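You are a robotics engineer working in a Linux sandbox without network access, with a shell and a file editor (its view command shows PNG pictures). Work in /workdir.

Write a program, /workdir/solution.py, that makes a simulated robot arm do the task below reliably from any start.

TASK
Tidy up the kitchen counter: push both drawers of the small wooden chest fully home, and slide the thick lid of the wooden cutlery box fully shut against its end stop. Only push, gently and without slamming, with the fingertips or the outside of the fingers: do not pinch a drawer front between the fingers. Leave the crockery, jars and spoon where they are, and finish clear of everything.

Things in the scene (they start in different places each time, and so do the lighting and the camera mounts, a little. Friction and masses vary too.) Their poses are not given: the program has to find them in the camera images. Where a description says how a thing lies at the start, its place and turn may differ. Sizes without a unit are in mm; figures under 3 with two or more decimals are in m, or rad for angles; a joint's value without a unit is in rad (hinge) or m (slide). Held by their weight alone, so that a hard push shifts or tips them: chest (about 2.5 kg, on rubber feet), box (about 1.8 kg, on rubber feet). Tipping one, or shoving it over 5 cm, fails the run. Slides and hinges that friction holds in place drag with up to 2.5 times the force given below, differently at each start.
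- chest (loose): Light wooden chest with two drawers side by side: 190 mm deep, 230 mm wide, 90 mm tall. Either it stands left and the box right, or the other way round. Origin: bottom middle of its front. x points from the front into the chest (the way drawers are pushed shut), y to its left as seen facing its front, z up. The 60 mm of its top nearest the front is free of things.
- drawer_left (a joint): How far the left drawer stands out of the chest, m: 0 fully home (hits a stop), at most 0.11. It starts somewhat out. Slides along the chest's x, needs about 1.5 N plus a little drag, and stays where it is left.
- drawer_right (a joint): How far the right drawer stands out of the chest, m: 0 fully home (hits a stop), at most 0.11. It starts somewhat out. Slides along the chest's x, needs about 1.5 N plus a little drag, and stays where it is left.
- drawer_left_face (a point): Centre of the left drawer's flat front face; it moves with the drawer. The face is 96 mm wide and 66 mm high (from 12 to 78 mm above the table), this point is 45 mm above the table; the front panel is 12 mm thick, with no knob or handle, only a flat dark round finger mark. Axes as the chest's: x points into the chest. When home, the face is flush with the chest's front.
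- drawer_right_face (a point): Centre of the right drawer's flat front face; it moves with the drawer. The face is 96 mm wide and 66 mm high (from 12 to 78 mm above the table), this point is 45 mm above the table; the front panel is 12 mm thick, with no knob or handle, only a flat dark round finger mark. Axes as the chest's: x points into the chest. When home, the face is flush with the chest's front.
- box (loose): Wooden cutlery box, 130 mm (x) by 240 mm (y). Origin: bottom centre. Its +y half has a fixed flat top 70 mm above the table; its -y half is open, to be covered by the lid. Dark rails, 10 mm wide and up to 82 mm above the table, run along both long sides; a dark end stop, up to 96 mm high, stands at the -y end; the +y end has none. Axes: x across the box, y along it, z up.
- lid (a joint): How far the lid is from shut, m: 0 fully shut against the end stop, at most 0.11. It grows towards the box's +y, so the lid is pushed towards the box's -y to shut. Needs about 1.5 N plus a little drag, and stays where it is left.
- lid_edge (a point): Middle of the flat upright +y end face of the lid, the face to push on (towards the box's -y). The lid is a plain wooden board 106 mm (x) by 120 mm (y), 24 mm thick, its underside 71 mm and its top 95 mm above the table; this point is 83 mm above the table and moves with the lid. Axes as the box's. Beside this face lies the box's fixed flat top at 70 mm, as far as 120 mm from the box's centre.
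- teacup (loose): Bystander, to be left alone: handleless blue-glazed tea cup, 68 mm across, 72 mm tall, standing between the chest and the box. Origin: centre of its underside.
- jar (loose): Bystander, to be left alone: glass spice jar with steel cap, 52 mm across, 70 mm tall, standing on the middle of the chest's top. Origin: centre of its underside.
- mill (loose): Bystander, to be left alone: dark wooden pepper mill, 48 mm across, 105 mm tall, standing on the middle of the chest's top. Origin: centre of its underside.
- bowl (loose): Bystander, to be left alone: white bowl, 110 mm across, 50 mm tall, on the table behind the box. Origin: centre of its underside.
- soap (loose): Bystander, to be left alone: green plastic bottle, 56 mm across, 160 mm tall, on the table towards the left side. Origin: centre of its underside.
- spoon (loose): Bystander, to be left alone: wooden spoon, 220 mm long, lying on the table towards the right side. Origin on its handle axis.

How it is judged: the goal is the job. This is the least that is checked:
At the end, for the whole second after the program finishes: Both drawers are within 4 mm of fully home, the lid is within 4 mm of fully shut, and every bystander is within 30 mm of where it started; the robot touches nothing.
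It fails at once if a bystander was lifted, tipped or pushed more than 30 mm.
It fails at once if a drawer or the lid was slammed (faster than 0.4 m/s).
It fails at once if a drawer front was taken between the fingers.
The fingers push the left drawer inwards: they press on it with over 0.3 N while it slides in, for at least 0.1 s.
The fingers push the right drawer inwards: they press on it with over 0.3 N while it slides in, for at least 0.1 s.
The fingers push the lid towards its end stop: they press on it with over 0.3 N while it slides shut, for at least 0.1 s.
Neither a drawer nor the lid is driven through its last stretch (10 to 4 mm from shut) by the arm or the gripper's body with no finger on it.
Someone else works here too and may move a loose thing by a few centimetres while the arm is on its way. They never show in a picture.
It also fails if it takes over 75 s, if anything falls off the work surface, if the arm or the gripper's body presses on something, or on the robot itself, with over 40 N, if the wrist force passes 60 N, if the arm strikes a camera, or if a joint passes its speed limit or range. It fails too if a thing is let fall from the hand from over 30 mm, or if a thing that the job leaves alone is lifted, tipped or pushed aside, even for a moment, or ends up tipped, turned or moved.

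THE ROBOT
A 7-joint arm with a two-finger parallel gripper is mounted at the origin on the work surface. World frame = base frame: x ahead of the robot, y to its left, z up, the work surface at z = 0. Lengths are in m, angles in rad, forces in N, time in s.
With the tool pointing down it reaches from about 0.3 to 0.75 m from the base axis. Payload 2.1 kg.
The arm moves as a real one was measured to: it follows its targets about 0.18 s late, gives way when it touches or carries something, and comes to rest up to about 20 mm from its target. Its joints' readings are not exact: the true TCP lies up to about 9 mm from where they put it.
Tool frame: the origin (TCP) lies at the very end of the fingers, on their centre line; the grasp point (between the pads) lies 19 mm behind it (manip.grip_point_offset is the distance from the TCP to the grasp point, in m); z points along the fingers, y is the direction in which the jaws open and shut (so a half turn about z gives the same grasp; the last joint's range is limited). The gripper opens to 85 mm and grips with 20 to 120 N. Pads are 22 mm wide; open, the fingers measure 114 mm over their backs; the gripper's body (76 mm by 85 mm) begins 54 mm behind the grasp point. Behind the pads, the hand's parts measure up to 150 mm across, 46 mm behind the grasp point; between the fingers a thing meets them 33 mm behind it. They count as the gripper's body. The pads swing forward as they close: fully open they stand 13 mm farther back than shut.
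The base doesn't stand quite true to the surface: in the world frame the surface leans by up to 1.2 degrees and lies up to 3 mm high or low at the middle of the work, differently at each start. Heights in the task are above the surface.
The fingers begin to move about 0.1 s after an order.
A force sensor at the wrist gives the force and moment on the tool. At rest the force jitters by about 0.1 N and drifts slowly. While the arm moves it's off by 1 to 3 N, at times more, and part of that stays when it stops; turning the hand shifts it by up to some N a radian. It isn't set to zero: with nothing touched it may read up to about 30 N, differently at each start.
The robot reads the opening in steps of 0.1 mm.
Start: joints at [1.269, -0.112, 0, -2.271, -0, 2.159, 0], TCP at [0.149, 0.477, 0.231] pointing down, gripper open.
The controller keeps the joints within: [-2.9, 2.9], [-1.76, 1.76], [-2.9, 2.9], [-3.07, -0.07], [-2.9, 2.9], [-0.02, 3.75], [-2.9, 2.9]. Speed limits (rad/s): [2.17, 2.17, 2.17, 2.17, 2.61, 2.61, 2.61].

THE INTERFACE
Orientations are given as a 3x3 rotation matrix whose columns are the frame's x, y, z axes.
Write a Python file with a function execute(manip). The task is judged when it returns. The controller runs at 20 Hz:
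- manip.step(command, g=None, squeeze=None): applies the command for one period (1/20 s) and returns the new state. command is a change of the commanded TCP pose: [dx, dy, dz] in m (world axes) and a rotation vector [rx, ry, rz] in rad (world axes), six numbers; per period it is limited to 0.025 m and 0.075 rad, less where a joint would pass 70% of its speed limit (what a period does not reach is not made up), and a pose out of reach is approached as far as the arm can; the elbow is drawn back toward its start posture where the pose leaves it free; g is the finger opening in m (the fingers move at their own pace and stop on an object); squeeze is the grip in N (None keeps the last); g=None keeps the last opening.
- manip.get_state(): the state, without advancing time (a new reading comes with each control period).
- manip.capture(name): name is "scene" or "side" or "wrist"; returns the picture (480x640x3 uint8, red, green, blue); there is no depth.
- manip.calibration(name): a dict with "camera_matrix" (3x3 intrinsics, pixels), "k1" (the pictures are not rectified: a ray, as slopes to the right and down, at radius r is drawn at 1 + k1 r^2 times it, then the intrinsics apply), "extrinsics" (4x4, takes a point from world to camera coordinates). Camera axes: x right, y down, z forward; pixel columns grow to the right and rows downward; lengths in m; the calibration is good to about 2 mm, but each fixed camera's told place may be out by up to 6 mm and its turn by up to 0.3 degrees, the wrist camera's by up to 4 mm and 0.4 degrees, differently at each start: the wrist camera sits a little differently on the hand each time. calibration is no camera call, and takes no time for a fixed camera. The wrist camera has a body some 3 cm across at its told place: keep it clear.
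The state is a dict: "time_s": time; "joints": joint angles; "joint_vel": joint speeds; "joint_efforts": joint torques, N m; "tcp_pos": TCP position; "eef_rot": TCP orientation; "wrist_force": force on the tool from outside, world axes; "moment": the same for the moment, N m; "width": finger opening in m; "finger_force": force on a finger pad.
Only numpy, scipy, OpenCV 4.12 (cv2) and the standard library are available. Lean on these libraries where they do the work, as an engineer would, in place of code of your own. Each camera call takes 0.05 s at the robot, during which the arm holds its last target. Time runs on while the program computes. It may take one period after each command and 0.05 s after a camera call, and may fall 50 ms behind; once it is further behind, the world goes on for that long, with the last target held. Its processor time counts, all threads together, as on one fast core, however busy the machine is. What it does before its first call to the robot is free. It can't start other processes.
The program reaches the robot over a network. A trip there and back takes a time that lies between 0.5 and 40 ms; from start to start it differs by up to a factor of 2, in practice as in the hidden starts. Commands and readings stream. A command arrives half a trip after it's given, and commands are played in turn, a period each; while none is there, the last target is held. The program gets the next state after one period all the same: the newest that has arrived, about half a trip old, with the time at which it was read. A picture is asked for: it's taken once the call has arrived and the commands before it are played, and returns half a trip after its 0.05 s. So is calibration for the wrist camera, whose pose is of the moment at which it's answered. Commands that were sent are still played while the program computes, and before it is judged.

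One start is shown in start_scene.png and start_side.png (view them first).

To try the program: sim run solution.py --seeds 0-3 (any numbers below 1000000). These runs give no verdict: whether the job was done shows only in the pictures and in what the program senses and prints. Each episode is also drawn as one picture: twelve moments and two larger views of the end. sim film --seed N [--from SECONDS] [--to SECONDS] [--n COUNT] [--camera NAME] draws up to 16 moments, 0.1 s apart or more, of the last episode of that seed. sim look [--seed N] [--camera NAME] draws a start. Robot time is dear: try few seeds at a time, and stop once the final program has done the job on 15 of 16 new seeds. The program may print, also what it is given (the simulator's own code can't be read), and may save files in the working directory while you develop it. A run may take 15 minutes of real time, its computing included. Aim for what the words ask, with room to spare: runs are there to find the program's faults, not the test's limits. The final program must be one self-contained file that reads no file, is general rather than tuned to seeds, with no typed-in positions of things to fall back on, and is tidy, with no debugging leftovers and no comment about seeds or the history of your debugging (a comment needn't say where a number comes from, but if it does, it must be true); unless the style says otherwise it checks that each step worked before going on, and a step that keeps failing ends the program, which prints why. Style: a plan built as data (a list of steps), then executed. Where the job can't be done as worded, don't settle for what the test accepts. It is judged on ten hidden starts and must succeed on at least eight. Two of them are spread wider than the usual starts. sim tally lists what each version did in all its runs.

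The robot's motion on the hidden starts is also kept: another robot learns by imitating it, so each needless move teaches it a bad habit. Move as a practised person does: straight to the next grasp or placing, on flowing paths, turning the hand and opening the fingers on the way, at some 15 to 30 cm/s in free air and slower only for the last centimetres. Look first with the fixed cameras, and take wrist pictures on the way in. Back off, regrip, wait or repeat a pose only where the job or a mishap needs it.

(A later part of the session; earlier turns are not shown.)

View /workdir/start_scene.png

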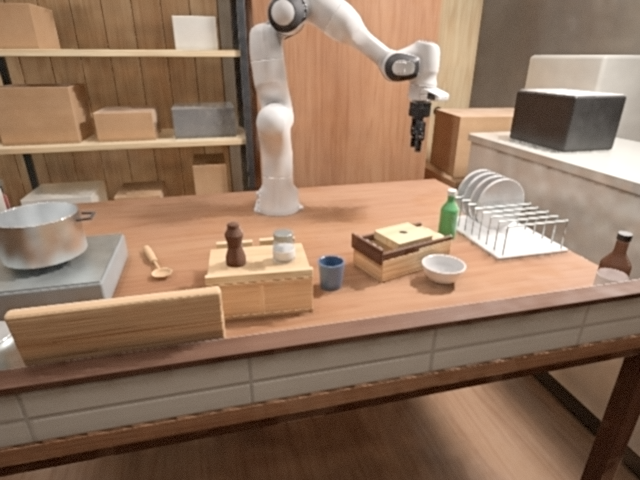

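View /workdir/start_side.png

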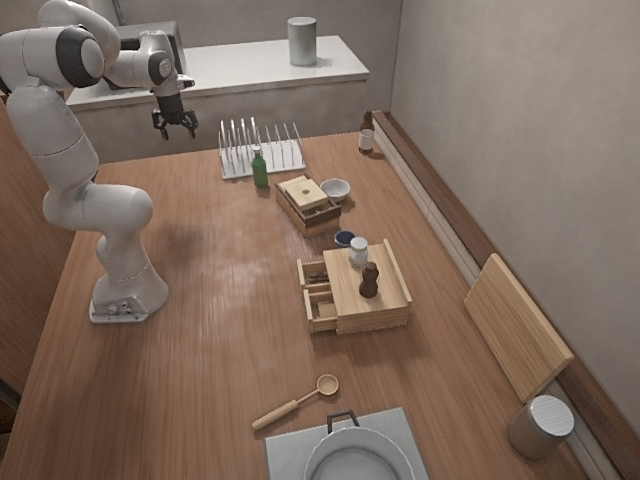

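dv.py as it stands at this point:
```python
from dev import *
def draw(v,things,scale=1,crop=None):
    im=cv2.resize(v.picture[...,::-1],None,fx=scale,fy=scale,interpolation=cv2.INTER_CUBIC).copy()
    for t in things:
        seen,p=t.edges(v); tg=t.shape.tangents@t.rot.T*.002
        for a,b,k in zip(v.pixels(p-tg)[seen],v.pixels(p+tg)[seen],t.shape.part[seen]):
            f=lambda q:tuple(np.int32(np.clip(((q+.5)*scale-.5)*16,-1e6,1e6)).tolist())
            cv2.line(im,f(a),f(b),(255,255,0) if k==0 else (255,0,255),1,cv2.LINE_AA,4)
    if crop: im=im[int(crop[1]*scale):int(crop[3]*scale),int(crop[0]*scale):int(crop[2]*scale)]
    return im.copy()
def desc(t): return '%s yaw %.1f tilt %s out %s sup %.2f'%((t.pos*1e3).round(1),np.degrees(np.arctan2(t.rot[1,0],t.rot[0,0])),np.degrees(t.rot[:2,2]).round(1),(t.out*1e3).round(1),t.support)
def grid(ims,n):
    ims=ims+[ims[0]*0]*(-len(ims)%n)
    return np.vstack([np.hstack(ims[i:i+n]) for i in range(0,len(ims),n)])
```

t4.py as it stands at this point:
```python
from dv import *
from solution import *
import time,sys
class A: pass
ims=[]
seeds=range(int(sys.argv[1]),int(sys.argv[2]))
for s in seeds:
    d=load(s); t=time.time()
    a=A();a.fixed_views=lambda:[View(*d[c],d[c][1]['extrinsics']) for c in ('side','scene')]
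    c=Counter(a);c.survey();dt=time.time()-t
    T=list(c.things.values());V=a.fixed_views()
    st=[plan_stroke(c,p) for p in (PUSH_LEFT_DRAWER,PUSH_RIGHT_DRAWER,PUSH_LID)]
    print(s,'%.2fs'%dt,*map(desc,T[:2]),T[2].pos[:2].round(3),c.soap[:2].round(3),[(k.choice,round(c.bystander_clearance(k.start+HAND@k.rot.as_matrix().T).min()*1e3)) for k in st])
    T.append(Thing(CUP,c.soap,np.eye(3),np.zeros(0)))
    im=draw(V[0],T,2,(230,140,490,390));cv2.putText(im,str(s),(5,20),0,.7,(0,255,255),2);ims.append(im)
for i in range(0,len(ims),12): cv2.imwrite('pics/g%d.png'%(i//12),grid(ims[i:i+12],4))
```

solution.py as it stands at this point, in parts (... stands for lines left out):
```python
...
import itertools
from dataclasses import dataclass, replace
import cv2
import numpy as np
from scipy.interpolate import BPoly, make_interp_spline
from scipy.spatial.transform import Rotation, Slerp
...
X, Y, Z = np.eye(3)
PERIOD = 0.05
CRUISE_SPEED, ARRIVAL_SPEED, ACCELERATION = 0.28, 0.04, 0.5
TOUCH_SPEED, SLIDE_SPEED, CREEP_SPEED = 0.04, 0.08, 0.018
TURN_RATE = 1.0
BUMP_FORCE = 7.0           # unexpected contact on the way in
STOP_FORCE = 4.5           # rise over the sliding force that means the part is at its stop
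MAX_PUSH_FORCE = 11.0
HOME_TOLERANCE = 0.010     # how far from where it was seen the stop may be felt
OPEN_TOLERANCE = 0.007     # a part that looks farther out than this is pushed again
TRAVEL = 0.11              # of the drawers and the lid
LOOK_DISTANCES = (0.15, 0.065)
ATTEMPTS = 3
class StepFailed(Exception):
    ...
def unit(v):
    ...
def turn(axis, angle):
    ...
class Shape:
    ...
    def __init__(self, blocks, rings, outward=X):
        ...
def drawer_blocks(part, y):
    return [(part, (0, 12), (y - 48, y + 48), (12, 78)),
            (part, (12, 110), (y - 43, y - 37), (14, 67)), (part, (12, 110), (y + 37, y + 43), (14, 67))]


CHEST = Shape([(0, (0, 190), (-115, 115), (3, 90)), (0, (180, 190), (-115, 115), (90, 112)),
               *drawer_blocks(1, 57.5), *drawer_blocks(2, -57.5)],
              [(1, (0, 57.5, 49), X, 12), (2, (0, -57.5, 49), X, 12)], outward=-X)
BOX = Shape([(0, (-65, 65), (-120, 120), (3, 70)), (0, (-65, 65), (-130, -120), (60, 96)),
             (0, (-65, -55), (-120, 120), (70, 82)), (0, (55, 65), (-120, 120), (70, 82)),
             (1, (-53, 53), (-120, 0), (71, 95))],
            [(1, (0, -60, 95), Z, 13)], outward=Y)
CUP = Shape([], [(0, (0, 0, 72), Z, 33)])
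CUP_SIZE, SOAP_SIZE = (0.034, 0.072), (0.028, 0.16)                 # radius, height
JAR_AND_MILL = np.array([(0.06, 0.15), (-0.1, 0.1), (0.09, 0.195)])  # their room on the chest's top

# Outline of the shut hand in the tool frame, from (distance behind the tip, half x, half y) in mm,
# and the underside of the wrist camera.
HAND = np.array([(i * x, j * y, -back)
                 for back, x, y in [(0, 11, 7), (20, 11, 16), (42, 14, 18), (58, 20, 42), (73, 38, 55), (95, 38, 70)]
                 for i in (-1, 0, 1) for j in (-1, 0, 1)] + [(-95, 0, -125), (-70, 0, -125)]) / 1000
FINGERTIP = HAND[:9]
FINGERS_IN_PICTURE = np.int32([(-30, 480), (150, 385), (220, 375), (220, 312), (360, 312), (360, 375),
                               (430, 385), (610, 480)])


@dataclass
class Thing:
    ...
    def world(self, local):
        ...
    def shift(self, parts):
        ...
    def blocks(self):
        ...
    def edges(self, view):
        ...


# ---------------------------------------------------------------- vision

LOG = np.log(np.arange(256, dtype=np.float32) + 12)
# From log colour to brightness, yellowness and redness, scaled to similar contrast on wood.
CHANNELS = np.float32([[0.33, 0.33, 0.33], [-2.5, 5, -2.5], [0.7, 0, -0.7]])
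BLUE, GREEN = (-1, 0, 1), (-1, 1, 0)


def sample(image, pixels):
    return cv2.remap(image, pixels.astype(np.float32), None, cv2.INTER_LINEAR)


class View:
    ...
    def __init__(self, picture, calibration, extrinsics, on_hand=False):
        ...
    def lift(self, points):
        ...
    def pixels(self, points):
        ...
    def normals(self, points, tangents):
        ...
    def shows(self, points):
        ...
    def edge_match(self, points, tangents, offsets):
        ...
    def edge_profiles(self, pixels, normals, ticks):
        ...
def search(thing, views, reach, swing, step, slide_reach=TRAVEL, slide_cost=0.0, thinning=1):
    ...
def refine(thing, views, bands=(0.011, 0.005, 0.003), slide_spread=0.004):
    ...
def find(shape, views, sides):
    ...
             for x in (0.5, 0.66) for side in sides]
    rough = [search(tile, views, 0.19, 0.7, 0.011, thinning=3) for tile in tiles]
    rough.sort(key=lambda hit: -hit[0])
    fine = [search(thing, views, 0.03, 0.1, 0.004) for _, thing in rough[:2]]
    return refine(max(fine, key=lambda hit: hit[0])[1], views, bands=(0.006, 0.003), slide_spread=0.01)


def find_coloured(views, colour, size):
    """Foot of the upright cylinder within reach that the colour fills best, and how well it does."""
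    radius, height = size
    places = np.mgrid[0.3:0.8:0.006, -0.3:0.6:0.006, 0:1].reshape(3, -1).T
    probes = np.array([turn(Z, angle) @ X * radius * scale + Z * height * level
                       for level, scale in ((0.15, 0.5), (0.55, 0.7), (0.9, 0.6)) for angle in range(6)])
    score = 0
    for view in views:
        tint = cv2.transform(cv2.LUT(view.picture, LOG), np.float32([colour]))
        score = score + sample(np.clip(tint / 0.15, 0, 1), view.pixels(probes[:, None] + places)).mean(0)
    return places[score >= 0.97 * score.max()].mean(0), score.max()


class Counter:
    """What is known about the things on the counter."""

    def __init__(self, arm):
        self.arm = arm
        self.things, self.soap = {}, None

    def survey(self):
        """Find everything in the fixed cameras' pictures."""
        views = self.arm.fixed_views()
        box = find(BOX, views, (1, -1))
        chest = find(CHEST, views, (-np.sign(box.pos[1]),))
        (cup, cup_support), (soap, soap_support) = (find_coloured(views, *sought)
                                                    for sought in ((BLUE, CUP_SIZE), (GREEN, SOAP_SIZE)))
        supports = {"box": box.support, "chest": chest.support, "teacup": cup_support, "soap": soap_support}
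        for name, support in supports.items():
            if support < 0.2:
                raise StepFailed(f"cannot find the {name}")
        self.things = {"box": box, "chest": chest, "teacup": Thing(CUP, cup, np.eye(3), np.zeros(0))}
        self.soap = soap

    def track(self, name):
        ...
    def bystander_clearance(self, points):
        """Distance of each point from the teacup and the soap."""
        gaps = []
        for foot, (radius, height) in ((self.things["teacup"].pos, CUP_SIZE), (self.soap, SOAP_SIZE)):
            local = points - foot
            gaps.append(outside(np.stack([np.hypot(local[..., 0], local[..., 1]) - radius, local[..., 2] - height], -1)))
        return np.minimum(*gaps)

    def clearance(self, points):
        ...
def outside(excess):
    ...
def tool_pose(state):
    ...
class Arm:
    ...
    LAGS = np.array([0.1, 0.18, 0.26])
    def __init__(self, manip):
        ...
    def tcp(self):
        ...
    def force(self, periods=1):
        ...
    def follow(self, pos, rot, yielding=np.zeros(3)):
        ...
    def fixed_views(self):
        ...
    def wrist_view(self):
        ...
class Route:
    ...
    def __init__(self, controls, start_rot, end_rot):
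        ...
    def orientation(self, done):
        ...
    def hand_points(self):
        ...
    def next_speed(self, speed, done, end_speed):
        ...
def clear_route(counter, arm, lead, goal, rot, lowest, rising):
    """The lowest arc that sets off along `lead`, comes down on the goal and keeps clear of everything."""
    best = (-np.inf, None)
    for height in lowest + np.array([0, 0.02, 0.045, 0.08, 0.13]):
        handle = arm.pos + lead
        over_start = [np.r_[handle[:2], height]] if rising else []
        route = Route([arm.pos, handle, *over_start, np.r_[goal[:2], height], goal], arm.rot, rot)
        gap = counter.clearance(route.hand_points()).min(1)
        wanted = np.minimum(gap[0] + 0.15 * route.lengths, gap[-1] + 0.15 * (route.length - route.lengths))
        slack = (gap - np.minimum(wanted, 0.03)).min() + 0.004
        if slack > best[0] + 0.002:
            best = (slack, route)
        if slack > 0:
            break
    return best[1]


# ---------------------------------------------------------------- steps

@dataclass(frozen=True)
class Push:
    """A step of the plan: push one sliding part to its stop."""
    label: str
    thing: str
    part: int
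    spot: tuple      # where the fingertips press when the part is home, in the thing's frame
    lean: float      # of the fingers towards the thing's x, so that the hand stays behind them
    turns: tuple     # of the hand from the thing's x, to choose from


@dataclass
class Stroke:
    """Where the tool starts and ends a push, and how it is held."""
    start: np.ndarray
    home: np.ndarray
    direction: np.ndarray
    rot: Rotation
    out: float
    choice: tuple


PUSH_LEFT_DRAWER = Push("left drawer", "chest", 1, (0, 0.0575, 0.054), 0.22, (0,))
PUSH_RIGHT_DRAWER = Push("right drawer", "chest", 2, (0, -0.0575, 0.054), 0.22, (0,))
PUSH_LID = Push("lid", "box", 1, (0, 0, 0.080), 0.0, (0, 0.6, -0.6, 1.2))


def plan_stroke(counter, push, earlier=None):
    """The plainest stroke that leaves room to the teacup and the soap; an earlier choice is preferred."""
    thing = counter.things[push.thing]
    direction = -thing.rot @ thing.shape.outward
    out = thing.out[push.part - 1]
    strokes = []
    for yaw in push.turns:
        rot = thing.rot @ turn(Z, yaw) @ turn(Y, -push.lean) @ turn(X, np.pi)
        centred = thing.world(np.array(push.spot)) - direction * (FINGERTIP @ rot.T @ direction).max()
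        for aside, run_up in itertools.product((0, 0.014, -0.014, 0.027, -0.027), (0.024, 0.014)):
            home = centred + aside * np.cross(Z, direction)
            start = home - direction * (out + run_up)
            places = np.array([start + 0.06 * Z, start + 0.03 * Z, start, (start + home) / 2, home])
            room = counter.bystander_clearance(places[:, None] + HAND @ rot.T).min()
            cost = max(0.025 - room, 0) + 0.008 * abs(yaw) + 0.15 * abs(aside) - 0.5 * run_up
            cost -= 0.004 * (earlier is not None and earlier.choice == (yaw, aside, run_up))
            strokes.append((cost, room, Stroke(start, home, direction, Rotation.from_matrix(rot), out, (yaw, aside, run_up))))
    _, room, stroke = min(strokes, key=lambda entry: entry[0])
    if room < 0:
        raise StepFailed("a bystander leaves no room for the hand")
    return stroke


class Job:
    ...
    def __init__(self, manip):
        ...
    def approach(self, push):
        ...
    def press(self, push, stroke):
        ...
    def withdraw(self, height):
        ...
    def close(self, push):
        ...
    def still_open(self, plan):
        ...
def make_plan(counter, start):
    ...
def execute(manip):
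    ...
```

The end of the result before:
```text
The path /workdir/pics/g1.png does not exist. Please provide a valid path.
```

```bash
cd /workdir; cat > t7.py <<'E'
from dv import *
from solution import *
ims=[]
for s in (10,22,8,4,12,19):
    d=load(s)
    row=[]
    for c,cr in (('side',(200,130,520,370)),('scene',(170,140,490,380))):
        p=d[c][0][cr[1]:cr[3],cr[0]:cr[2]]
        t=cv2.transform(cv2.LUT(p,LOG),np.float32([BLUE]))
        row+=[p[...,::-1],cv2.applyColorMap(np.clip(128+t*400,0,255).astype(np.uint8),cv2.COLORMAP_JET)]
    ims.append(np.vstack(row))
cv2.imwrite('pics/a.png',np.hstack(ims))
E
python3 t7.py
```

View /workdir/pics/a.png

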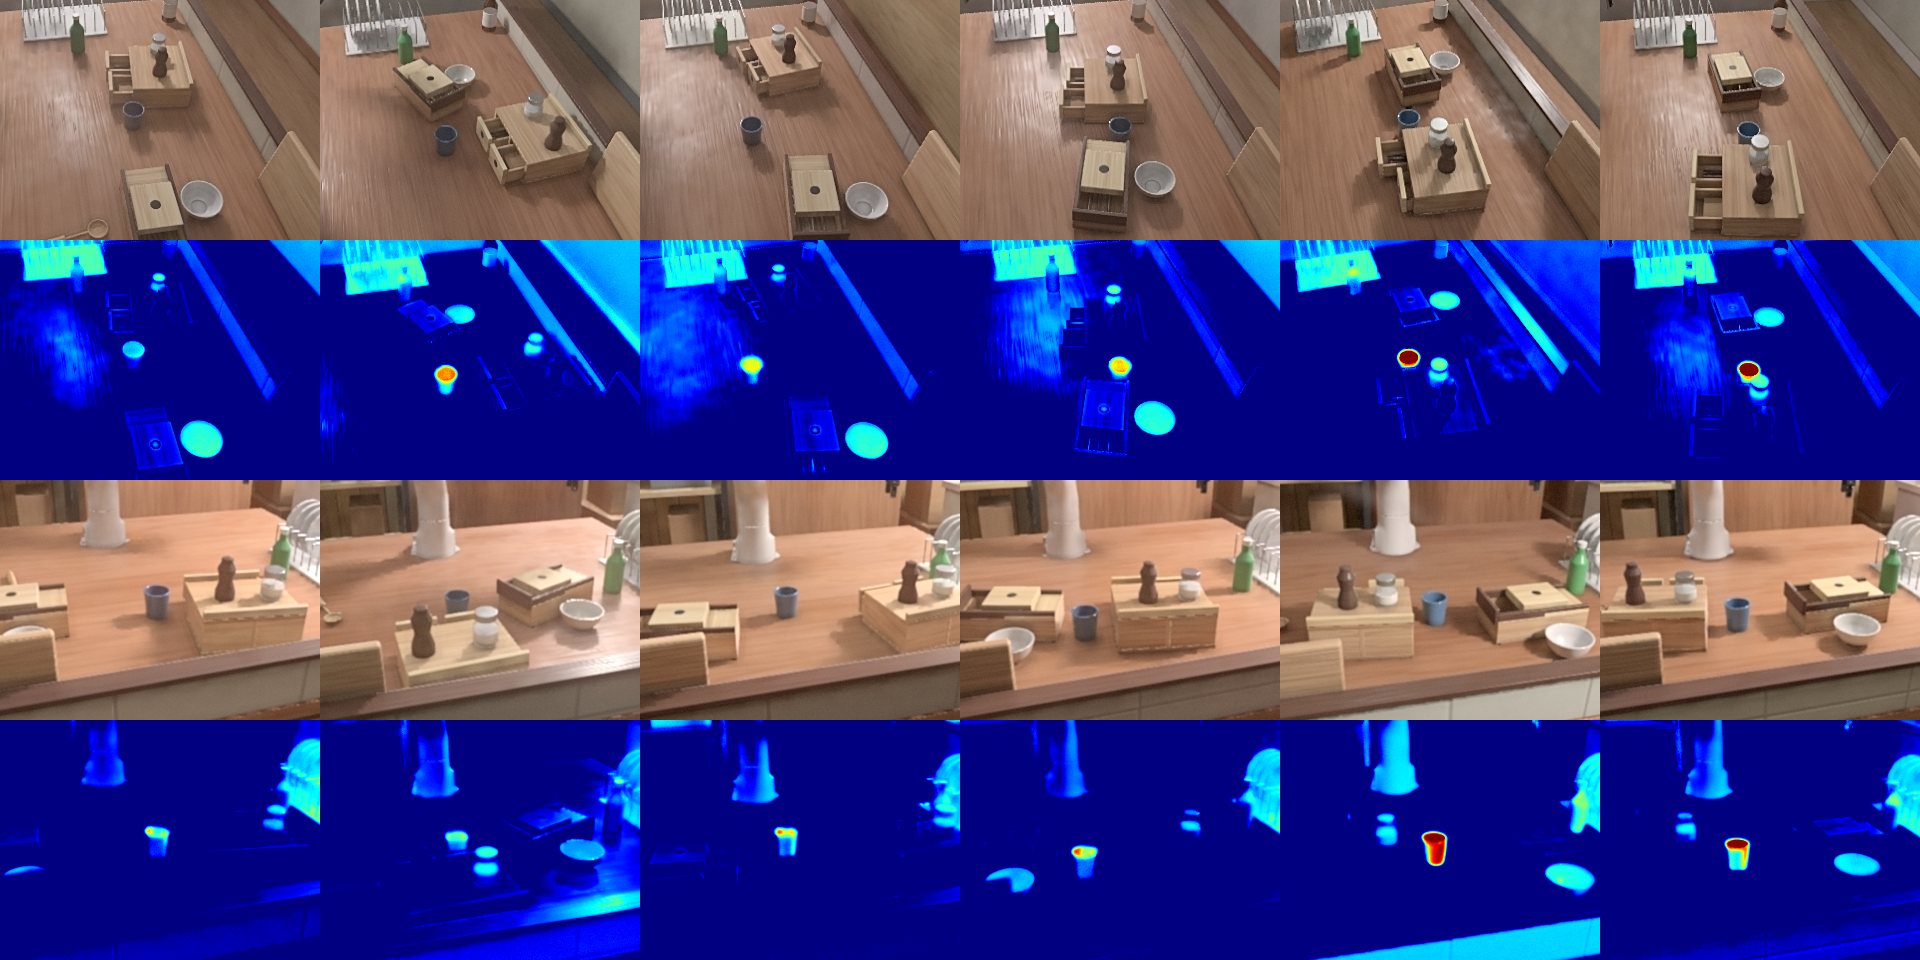

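```bash
cd /workdir; python3 - <<'E'
s=open('solution.py').read()
s=s.replace("BLUE, GREEN = (-1, 0, 1), (-1, 1, 0)","DARK_BLUE, GREEN = (-1.15, -0.15, 0.85), (-1, 2, -1)")
a=s.index("def find_coloured");b=s.index("class Counter")
s=s[:a]+'''def find_coloured(views, colour, size, y_range):
    """Foot of the upright cylinder that stands out most from the table in that colour, and how well it does."""
    radius, height = size
    places = np.mgrid[0.3:0.8:0.006, min(y_range):max(y_range):0.006, 0:1].reshape(3, -1).T
    probes = np.array([turn(Z, angle) @ X * radius * scale + Z * height * level
                       for level, scale in ((0.15, 0.5), (0.55, 0.7), (0.9, 0.6)) for angle in range(6)])
    score = 0
    for view in views:
        tint = cv2.transform(cv2.LUT(view.picture, LOG), np.float32([colour]))
        tint = sample(tint, view.pixels(probes[:, None] + places))
        score = score + np.clip((tint - np.median(tint[0]) - 0.25) / 0.35, 0, 1).mean(0)
    best = (score >= 0.97 * score.max()) & (np.linalg.norm(places - places[score.argmax()], axis=1) < 0.04)
    return places[best].mean(0), score.max()


'''+s[b:]
a=s.index("        (cup, cup_support), (soap");b=s.index("        supports = ")
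s=s[:a]+'''        cup, cup_support = find_coloured(views, DARK_BLUE, CUP_SIZE, (box.pos[1], chest.pos[1]))
        soap, soap_support = find_coloured(views, GREEN, SOAP_SIZE, (0, 0.65))
'''+s[b:]
s=s.replace('''        self.things = {"box": box, "chest": chest, "teacup": Thing(CUP, cup, np.eye(3), np.zeros(0))}
''','''        cup = search(Thing(CUP, cup, np.eye(3), np.zeros(0)), views, 0.02, 0, 0.002)[1]
        self.things = {"box": box, "chest": chest, "teacup": cup}
''')
open('solution.py','w').write(s)
E
sed 's/        for name, support in supports.items():/        print(np.round(list(supports.values()),2),end=" ")\n&/' solution.py > soldbg.py; sed -i 's/from solution/from soldbg/' t4.py;OMP_NUM_THREADS=1 python3 t4.py 0 24
```

View /workdir/pics/g0.png

View /workdir/pics/g1.png

```text
[0.47 0.35 1.09 1.19] 0 1.05s [ 514.6 -133.1    3.4] yaw 22.8 tilt [ 0.1 -0.1] out [34.9] sup 0.47 [621.1 164.1   4.5] yaw -11.1 tilt [ 0. -0.] out [78.2 73.1] sup 0.35 [0.462 0.142] [0.477 0.48 ] [((0, 0, 0.024), 52), ((0, 0, 0.014), 7), ((0, 0, 0.024), 147)]
[0.47 0.39 1.98 1.34] 1 0.93s [602.  224.7  -4.5] yaw 9.7 tilt [ 0.1 -0.2] out [67.3] sup 0.47 [ 605.  -277.6   -4.8] yaw 9.8 tilt [0.1 0. ] out [29.3 68.4] sup 0.39 [ 0.642 -0.028] [0.46  0.469] [((0, 0, 0.024), 153), ((0, 0, 0.024), 260), ((0, 0, 0.024), 87)]
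[0.43 0.42 1.89 1.03] 
Traceback (most recent call last):
  File "/workdir/t4.py", line 12, in <module>
    st=[plan_stroke(c,p) for p in (PUSH_LEFT_DRAWER,PUSH_RIGHT_DRAWER,PUSH_LID)]
        ~~~~~~~~~~~^^^^^
  File "/workdir/soldbg.py", line 504, in plan_stroke
    raise StepFailed("a bystander leaves no room for the hand")
soldbg.StepFailed: a bystander leaves no room for the hand
```

```text
The path /workdir/pics/g0.png does not exist. Please provide a valid path.
```

```text
The path /workdir/pics/g1.png does not exist. Please provide a valid path.
```

```bash
cd /workdir; cat > t7.py <<'E'
from dv import *
ims=[]
for s,foot in ((0,(.477,.48)),(1,(.46,.469)),(4,(.474,.465))):
  for c in ('scene','side'):
    im,cal=load(s)[c]; eye=np.linalg.inv(cal['extrinsics'])[:3,3]
    f=np.array([*foot,0]);h=np.cross([0,0,1],eye-f);h/=np.linalg.norm(h)
    U,Z=np.meshgrid(np.arange(-.06,.06,.0004),np.arange(.2,-.02,-.0004))
    uv=proj(cal,f+U[...,None]*h+Z[...,None]*[0,0,1]).astype(np.float32)
    r=cv2.remap(im,uv,None,cv2.INTER_CUBIC)[...,::-1].copy()
    for z in range(0,200,20): cv2.putText(r,'-%d'%z,(0,int((200-z)/.4)+4),0,.4,(0,255,255))
    ims.append(r)
cv2.imwrite('pics/a.png',np.hstack(ims))
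E
python3 t7.py
```

View /workdir/pics/a.png

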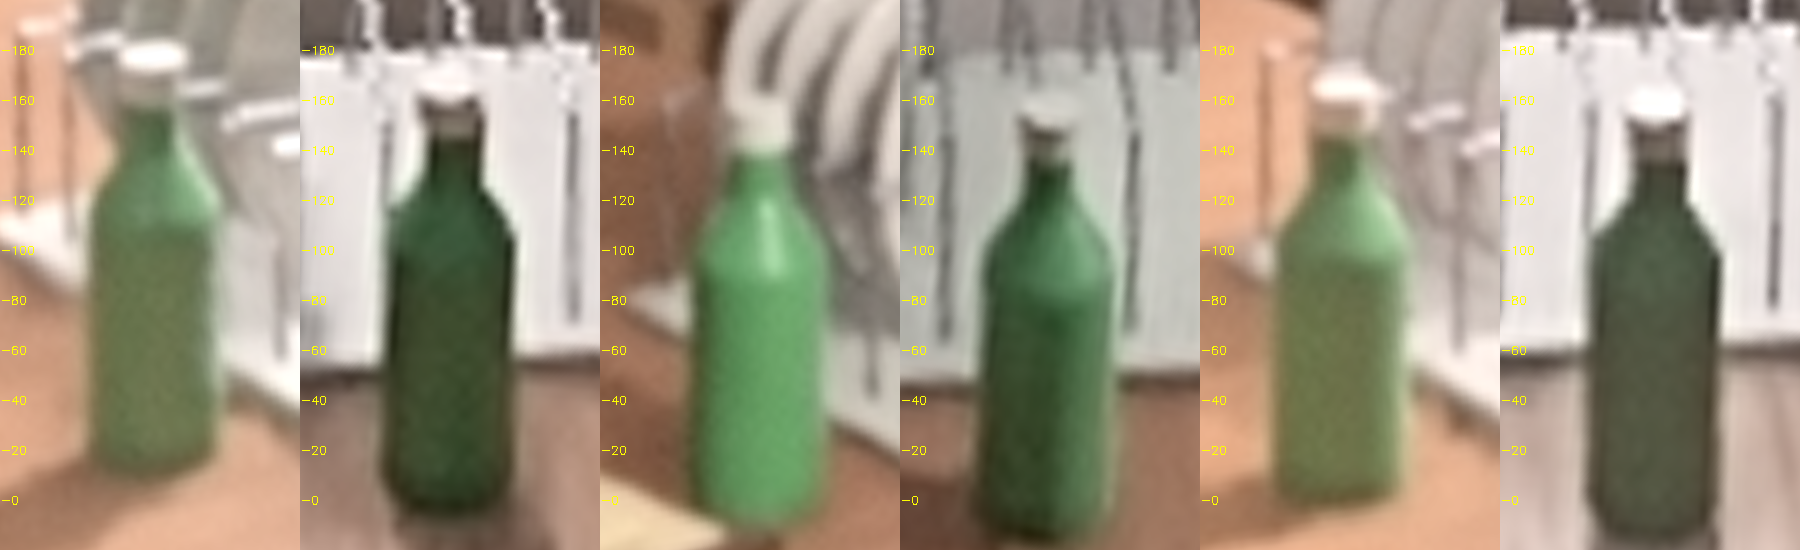

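```bash
cd /workdir; python3 - <<'E'
s=open('solution.py').read()
s=s.replace("CUP_SIZE, SOAP_SIZE = (0.034, 0.072), (0.028, 0.16)                 # radius, height","CUP_SIZE, SOAP_BODY, SOAP_NECK = (0.034, 0.072), (0.028, 0.118), (0.015, 0.16)   # radius, height")
s=s.replace("GREEN, SOAP_SIZE","GREEN, SOAP_BODY")
s=s.replace('''((self.things["teacup"].pos, CUP_SIZE), (self.soap, SOAP_SIZE)):''','''((self.things["teacup"].pos, CUP_SIZE), (self.soap, SOAP_BODY), (self.soap, SOAP_NECK)):''')
s=s.replace("return np.minimum(*gaps)","return np.min(gaps, axis=0)")
s=s.replace('''    lean: float      # of the fingers towards the thing's x, so that the hand stays behind them
    turns: tuple     # of the hand from the thing's x, to choose from
''','''    holds: tuple     # hand attitudes to choose from, plainest first: turns about the thing's z, y and x
''')
s=s.replace('''PUSH_LEFT_DRAWER = Push("left drawer", "chest", 1, (0, 0.0575, 0.054), 0.22, (0,))
PUSH_RIGHT_DRAWER = Push("right drawer", "chest", 2, (0, -0.0575, 0.054), 0.22, (0,))
PUSH_LID = Push("lid", "box", 1, (0, 0, 0.080), 0.0, (0, 0.6, -0.6, 1.2))
''','''# At a drawer the fingers lean forward, so that the hand stays behind the chest's front.
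DRAWER_HOLDS = ((0, -0.22, 0), (0, -0.22, 0.2), (0, -0.22, 0.38), (0, -0.22, -0.3))
LID_HOLDS = ((0, 0, 0), (0.6, 0, 0), (-0.6, 0, 0), (1.1, 0, 0), (1.57, 0, 0))
PUSH_LEFT_DRAWER = Push("left drawer", "chest", 1, (0, 0.0575, 0.054), DRAWER_HOLDS)
PUSH_RIGHT_DRAWER = Push("right drawer", "chest", 2, (0, -0.0575, 0.054), DRAWER_HOLDS)
PUSH_LID = Push("lid", "box", 1, (0, 0, 0.080), LID_HOLDS)
''')
a=s.index("    strokes = []\n");b=s.index("class Job")
s=s[:a]+'''    choices = list(itertools.product(range(len(push.holds)), (0, 0.014, -0.014, 0.027, -0.027), (0.024, 0.015)))
    hold, aside, run_up = map(np.array, zip(*choices))
    rots = (thing.rot @ Rotation.from_euler("zyx", push.holds).as_matrix() @ turn(X, np.pi))[hold]
    hands = HAND @ rots.transpose(0, 2, 1)
    tip_ahead = (hands[:, :FINGERTIP_POINTS] @ direction).max(1)
    homes = thing.world(np.array(push.spot)) - np.outer(tip_ahead, direction) + np.outer(aside, np.cross(Z, direction))
    starts = homes - np.outer(out + run_up, direction)
    places = np.array([starts + 0.06 * Z, starts + 0.03 * Z, starts, (starts + homes) / 2, homes])
    room = counter.bystander_clearance(places[:, :, None] + hands).min((0, 2))
    cost = np.maximum(0.03 - room, 0) + 0.003 * hold + 0.15 * abs(aside) - 0.5 * run_up
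    if earlier:
        cost[earlier.choice] -= 0.004
    i = cost.argmin()
    if room[i] < 0:
        raise StepFailed("a bystander leaves no room for the hand")
    return Stroke(starts[i], homes[i], direction, Rotation.from_matrix(rots[i]), out, i)


'''+s[b:]
s=s.replace("FINGERTIP = HAND[:9]","FINGERTIP_POINTS = 9").replace("    choice: tuple","    choice: int")
open('solution.py','w').write(s)
E
sed 's/        for name, support in supports.items():/        print(np.round(list(supports.values()),2),end=" ")\n&/' solution.py > soldbg.py; sed -i 's/(k.choice,/(int(k.choice),/' t4.py; OMP_NUM_THREADS=1 python3 t4.py 0 24
```

View /workdir/pics/g0.png

View /workdir/pics/g1.png

```text
[0.47 0.35 1.09 1.62] 0 0.95s [ 514.6 -133.1    3.4] yaw 22.8 tilt [ 0.1 -0.1] out [34.9] sup 0.47 [621.1 164.1   4.5] yaw -11.1 tilt [ 0. -0.] out [78.2 73.1] sup 0.35 [0.462 0.142] [0.474 0.483] [(0, 52), (1, 6), (0, 147)]
[0.47 0.39 1.98 1.94] 1 0.87s [602.  224.7  -4.5] yaw 9.7 tilt [ 0.1 -0.2] out [67.3] sup 0.47 [ 605.  -277.6   -4.8] yaw 9.8 tilt [0.1 0. ] out [29.3 68.4] sup 0.39 [ 0.642 -0.028] [0.459 0.471] [(0, 153), (0, 260), (0, 102)]
[0.43 0.42 1.89 1.45] 2 0.93s [ 570.8 -184.2   -3. ] yaw -23.8 tilt [-0.1 -0.1] out [43.4] sup 0.43 [568.4 301.1   2.8] yaw -9.5 tilt [ 0.  -0.1] out [63.8 58.6] sup 0.42 [0.516 0.012] [0.453 0.453] [(18, 34), (0, 94), (0, 100)]
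[0.43 0.36 1.56 1.86] 3 0.86s [650.3 180.5  -2.5] yaw -12.6 tilt [-0.1 -0.1] out [65.2] sup 0.43 [ 609.3 -141.6   -3. ] yaw 1.9 tilt [-0.1 -0. ] out [33.5 49.2] sup 0.36 [ 0.496 -0.004] [0.459 0.459] [(0, 32), (0, 118), (0, 193)]
[0.44 0.33 1.58 0.91] 4 0.77s [ 526.1 -222.3    4.6] yaw -16.6 tilt [-0.  -0.1] out [63.] sup 0.44 [541.3 149.    1. ] yaw -9.6 tilt [0.1 0. ] out [58.5 78.7] sup 0.33 [ 0.614 -0.051] [0.476 0.458] [(0, 141), (0, 187), (0, 59)]
[0.46 0.37 1.95 1.83] 5 0.85s [619.2 239.5   1.8] yaw -22.3 tilt [ 0.  -0.2] out [49.] sup 0.46 [ 498.7 -265.5   -6.2] yaw -5.1 tilt [0.1 0. ] out [82.7 63.7] sup 0.37 [0.534 0.044] [0.516 0.45 ] [(0, 195), (0, 288), (0, 107)]
[0.45 0.34 1.73 1.49] 6 0.93s [ 526.8 -274.5    0.8] yaw 0.5 tilt [ 0.  -0.2] out [86.4] sup 0.45 [584.2  89.8  -1.6] yaw -3.0 tilt [ 0.1 -0. ] out [34.8 32. ] sup 0.34 [ 0.446 -0.08 ] [0.418 0.472] [(0, 146), (0, 54), (0, 65)]
[0.42 0.36 1.54 0.8 ] 7 0.79s [599.5 328.6   3.5] yaw 7.8 tilt [ 0.  -0.1] out [53.3] sup 0.42 [ 5.782e+02 -1.111e+02 -3.000e-01] yaw -6.2 tilt [ 0.  -0.1] out [51.9 44.6] sup 0.36 [0.464 0.049] [0.468 0.474] [(0, 37), (0, 120), (0, 61)]
[0.44 0.29 1.67 0.57] 8 0.92s [ 610.5 -269.3   -5.9] yaw -9.8 tilt [-0.  -0.1] out [50.7] sup 0.44 [578.5 291.3  -1.8] yaw 6.4 tilt [-0.1 -0.1] out [49.7 38. ] sup 0.29 [ 0.508 -0.005] [0.476 0.478] [(0, 53), (0, 143), (0, 140)]
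[0.44 0.33 1.79 1.48] 9 0.76s [538.3 258.5  -3. ] yaw 24.8 tilt [ 0.1 -0.1] out [38.9] sup 0.44 [ 627.5 -166.8   -3.6] yaw 6.1 tilt [0.1 0.1] out [50.6 52.7] sup 0.33 [0.595 0.023] [0.512 0.446] [(0, 84), (0, 174), (0, 32)]
[0.34 0.31 1.11 0.55] 10 0.73s [ 558.8 -303.4   -3. ] yaw -2.0 tilt [ 0.  -0.1] out [55.4] sup 0.34 [612.1 224.8  -1.9] yaw -8.4 tilt [ 0.1 -0. ] out [81.4 74.8] sup 0.31 [0.583 0.038] [0.458 0.464] [(0, 63), (0, 101), (0, 183)]
[0.41 0.38 1.48 1.26] 11 0.79s [ 535.5 -218.3    1.2] yaw 8.5 tilt [-0.  -0.1] out [65.5] sup 0.41 [614.7 174.1  -1.8] yaw -10.7 tilt [0.  0.1] out [61.6 48.6] sup 0.38 [ 0.536 -0.032] [0.454 0.466] [(0, 115), (0, 95), (0, 50)]
[0.47 0.43 1.64 1.78] 12 0.81s [627.9 258.1  -5.9] yaw 1.1 tilt [-0.  -0.1] out [67.3] sup 0.47 [ 500.5 -155.8   -1.2] yaw -7.2 tilt [-0.1  0.1] out [76.7 28.6] sup 0.43 [0.557 0.014] [0.46  0.485] [(0, 122), (0, 169), (0, 123)]
[0.47 0.37 1.93 1.95] 13 0.91s [530.3 245.5  -1.9] yaw 4.6 tilt [ 0.1 -0.1] out [85.8] sup 0.47 [ 621.7 -177.8   -5.6] yaw -6.2 tilt [0.2 0.1] out [83. 44.] sup 0.37 [0.612 0.043] [0.468 0.471] [(0, 105), (0, 190), (0, 32)]
[0.47 0.39 1.78 1.57] 14 1.24s [561.6 233.9  -2. ] yaw 18.5 tilt [ 0.  -0.1] out [38.2] sup 0.47 [ 521.3 -134.3   -1.5] yaw 8.4 tilt [0. 0.] out [58.9 68.9] sup 0.39 [0.457 0.067] [0.423 0.432] [(0, 92), (0, 187), (0, 84)]
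[0.43 0.41 1.93 1.92] 15 1.24s [ 528.7 -277.8  -10. ] yaw -15.7 tilt [-0.  -0.2] out [85.4] sup 0.43 [571.5 119.   -6.4] yaw -10.6 tilt [ 0.1 -0.1] out [82.6 72.6] sup 0.41 [ 0.698 -0.144] [0.414 0.486] [(0, 183), (0, 258), (0, 90)]
[0.48 0.44 1.91 1.79] 16 1.22s [650.  239.8  -3.4] yaw 16.1 tilt [ 0.1 -0.1] out [76.9] sup 0.48 [ 486.4 -128.9    0. ] yaw -3.3 tilt [-0. -0.] out [74.1 39.7] sup 0.44 [0.488 0.049] [0.491 0.475] [(0, 92), (0, 162), (0, 91)]
[0.41 0.36 1.92 2.  ] 17 1.20s [ 535.9 -197.7   -4.8] yaw 6.5 tilt [ 0.  -0.2] out [71.8] sup 0.41 [500.  152.3  -1.3] yaw -2.9 tilt [ 0.1 -0.1] out [28.6 42.5] sup 0.36 [ 0.455 -0.019] [0.462 0.495] [(0, 151), (0, 63), (0, 56)]
[0.44 0.39 1.83 1.83] 18 1.13s [513.7 197.9  -1.4] yaw 11.3 tilt [ 0.  -0.1] out [80.6] sup 0.44 [ 519.4 -319.5   -3. ] yaw -9.8 tilt [-0.1 -0. ] out [35.  45.1] sup 0.39 [ 0.604 -0.026] [0.488 0.479] [(0, 181), (0, 285), (0, 86)]
[0.49 0.36 1.65 1.95] 19 0.89s [587.8 248.    3.5] yaw 2.7 tilt [ 0.  -0.1] out [62.] sup 0.49 [ 469.9 -201.9   -0.6] yaw -9.6 tilt [-0. -0.] out [78.5 79.8] sup 0.36 [ 0.582 -0.022] [0.468 0.477] [(0, 169), (0, 237), (0, 88)]
[0.49 0.37 1.49 1.76] 20 0.79s [537.4 119.   -3.2] yaw -9.2 tilt [-0.1 -0. ] out [51.3] sup 0.49 [ 618.5 -189.9    3. ] yaw 0.4 tilt [-0.1  0.1] out [51.7 61.9] sup 0.37 [ 0.466 -0.088] [0.483 0.465] [(4, 32), (0, 86), (0, 175)]
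[0.48 0.43 1.91 1.5 ] 21 0.80s [ 623.2 -251.     0.7] yaw 7.2 tilt [ 0.  -0.1] out [75.7] sup 0.48 [587.8 298.2  -4.1] yaw -9.6 tilt [ 0.1 -0. ] out [64.8 39.8] sup 0.43 [ 0.549 -0.041] [0.444 0.474] [(14, 39), (0, 115), (0, 74)]
[0.38 0.35 1.24 1.28] 22 0.97s [517.4 234.7  -3. ] yaw 22.8 tilt [ 0.1 -0.1] out [38.] sup 0.38 [700.1 -82.7  -4.2] yaw 3.6 tilt [ 0.2 -0. ] out [59.5 62.2] sup 0.35 [ 0.527 -0.024] [0.48  0.459] [(1, 32), (0, 58), (0, 70)]
[0.46 0.45 1.56 1.53] 23 0.78s [ 654.2 -128.     2. ] yaw -5.0 tilt [-0.  -0.1] out [55.5] sup 0.46 [506.4 215.6  -2.7] yaw -8.7 tilt [-0. -0.] out [54.9 52.2] sup 0.45 [0.544 0.013] [0.489 0.48 ] [(0, 110), (0, 136), (0, 84)]
```

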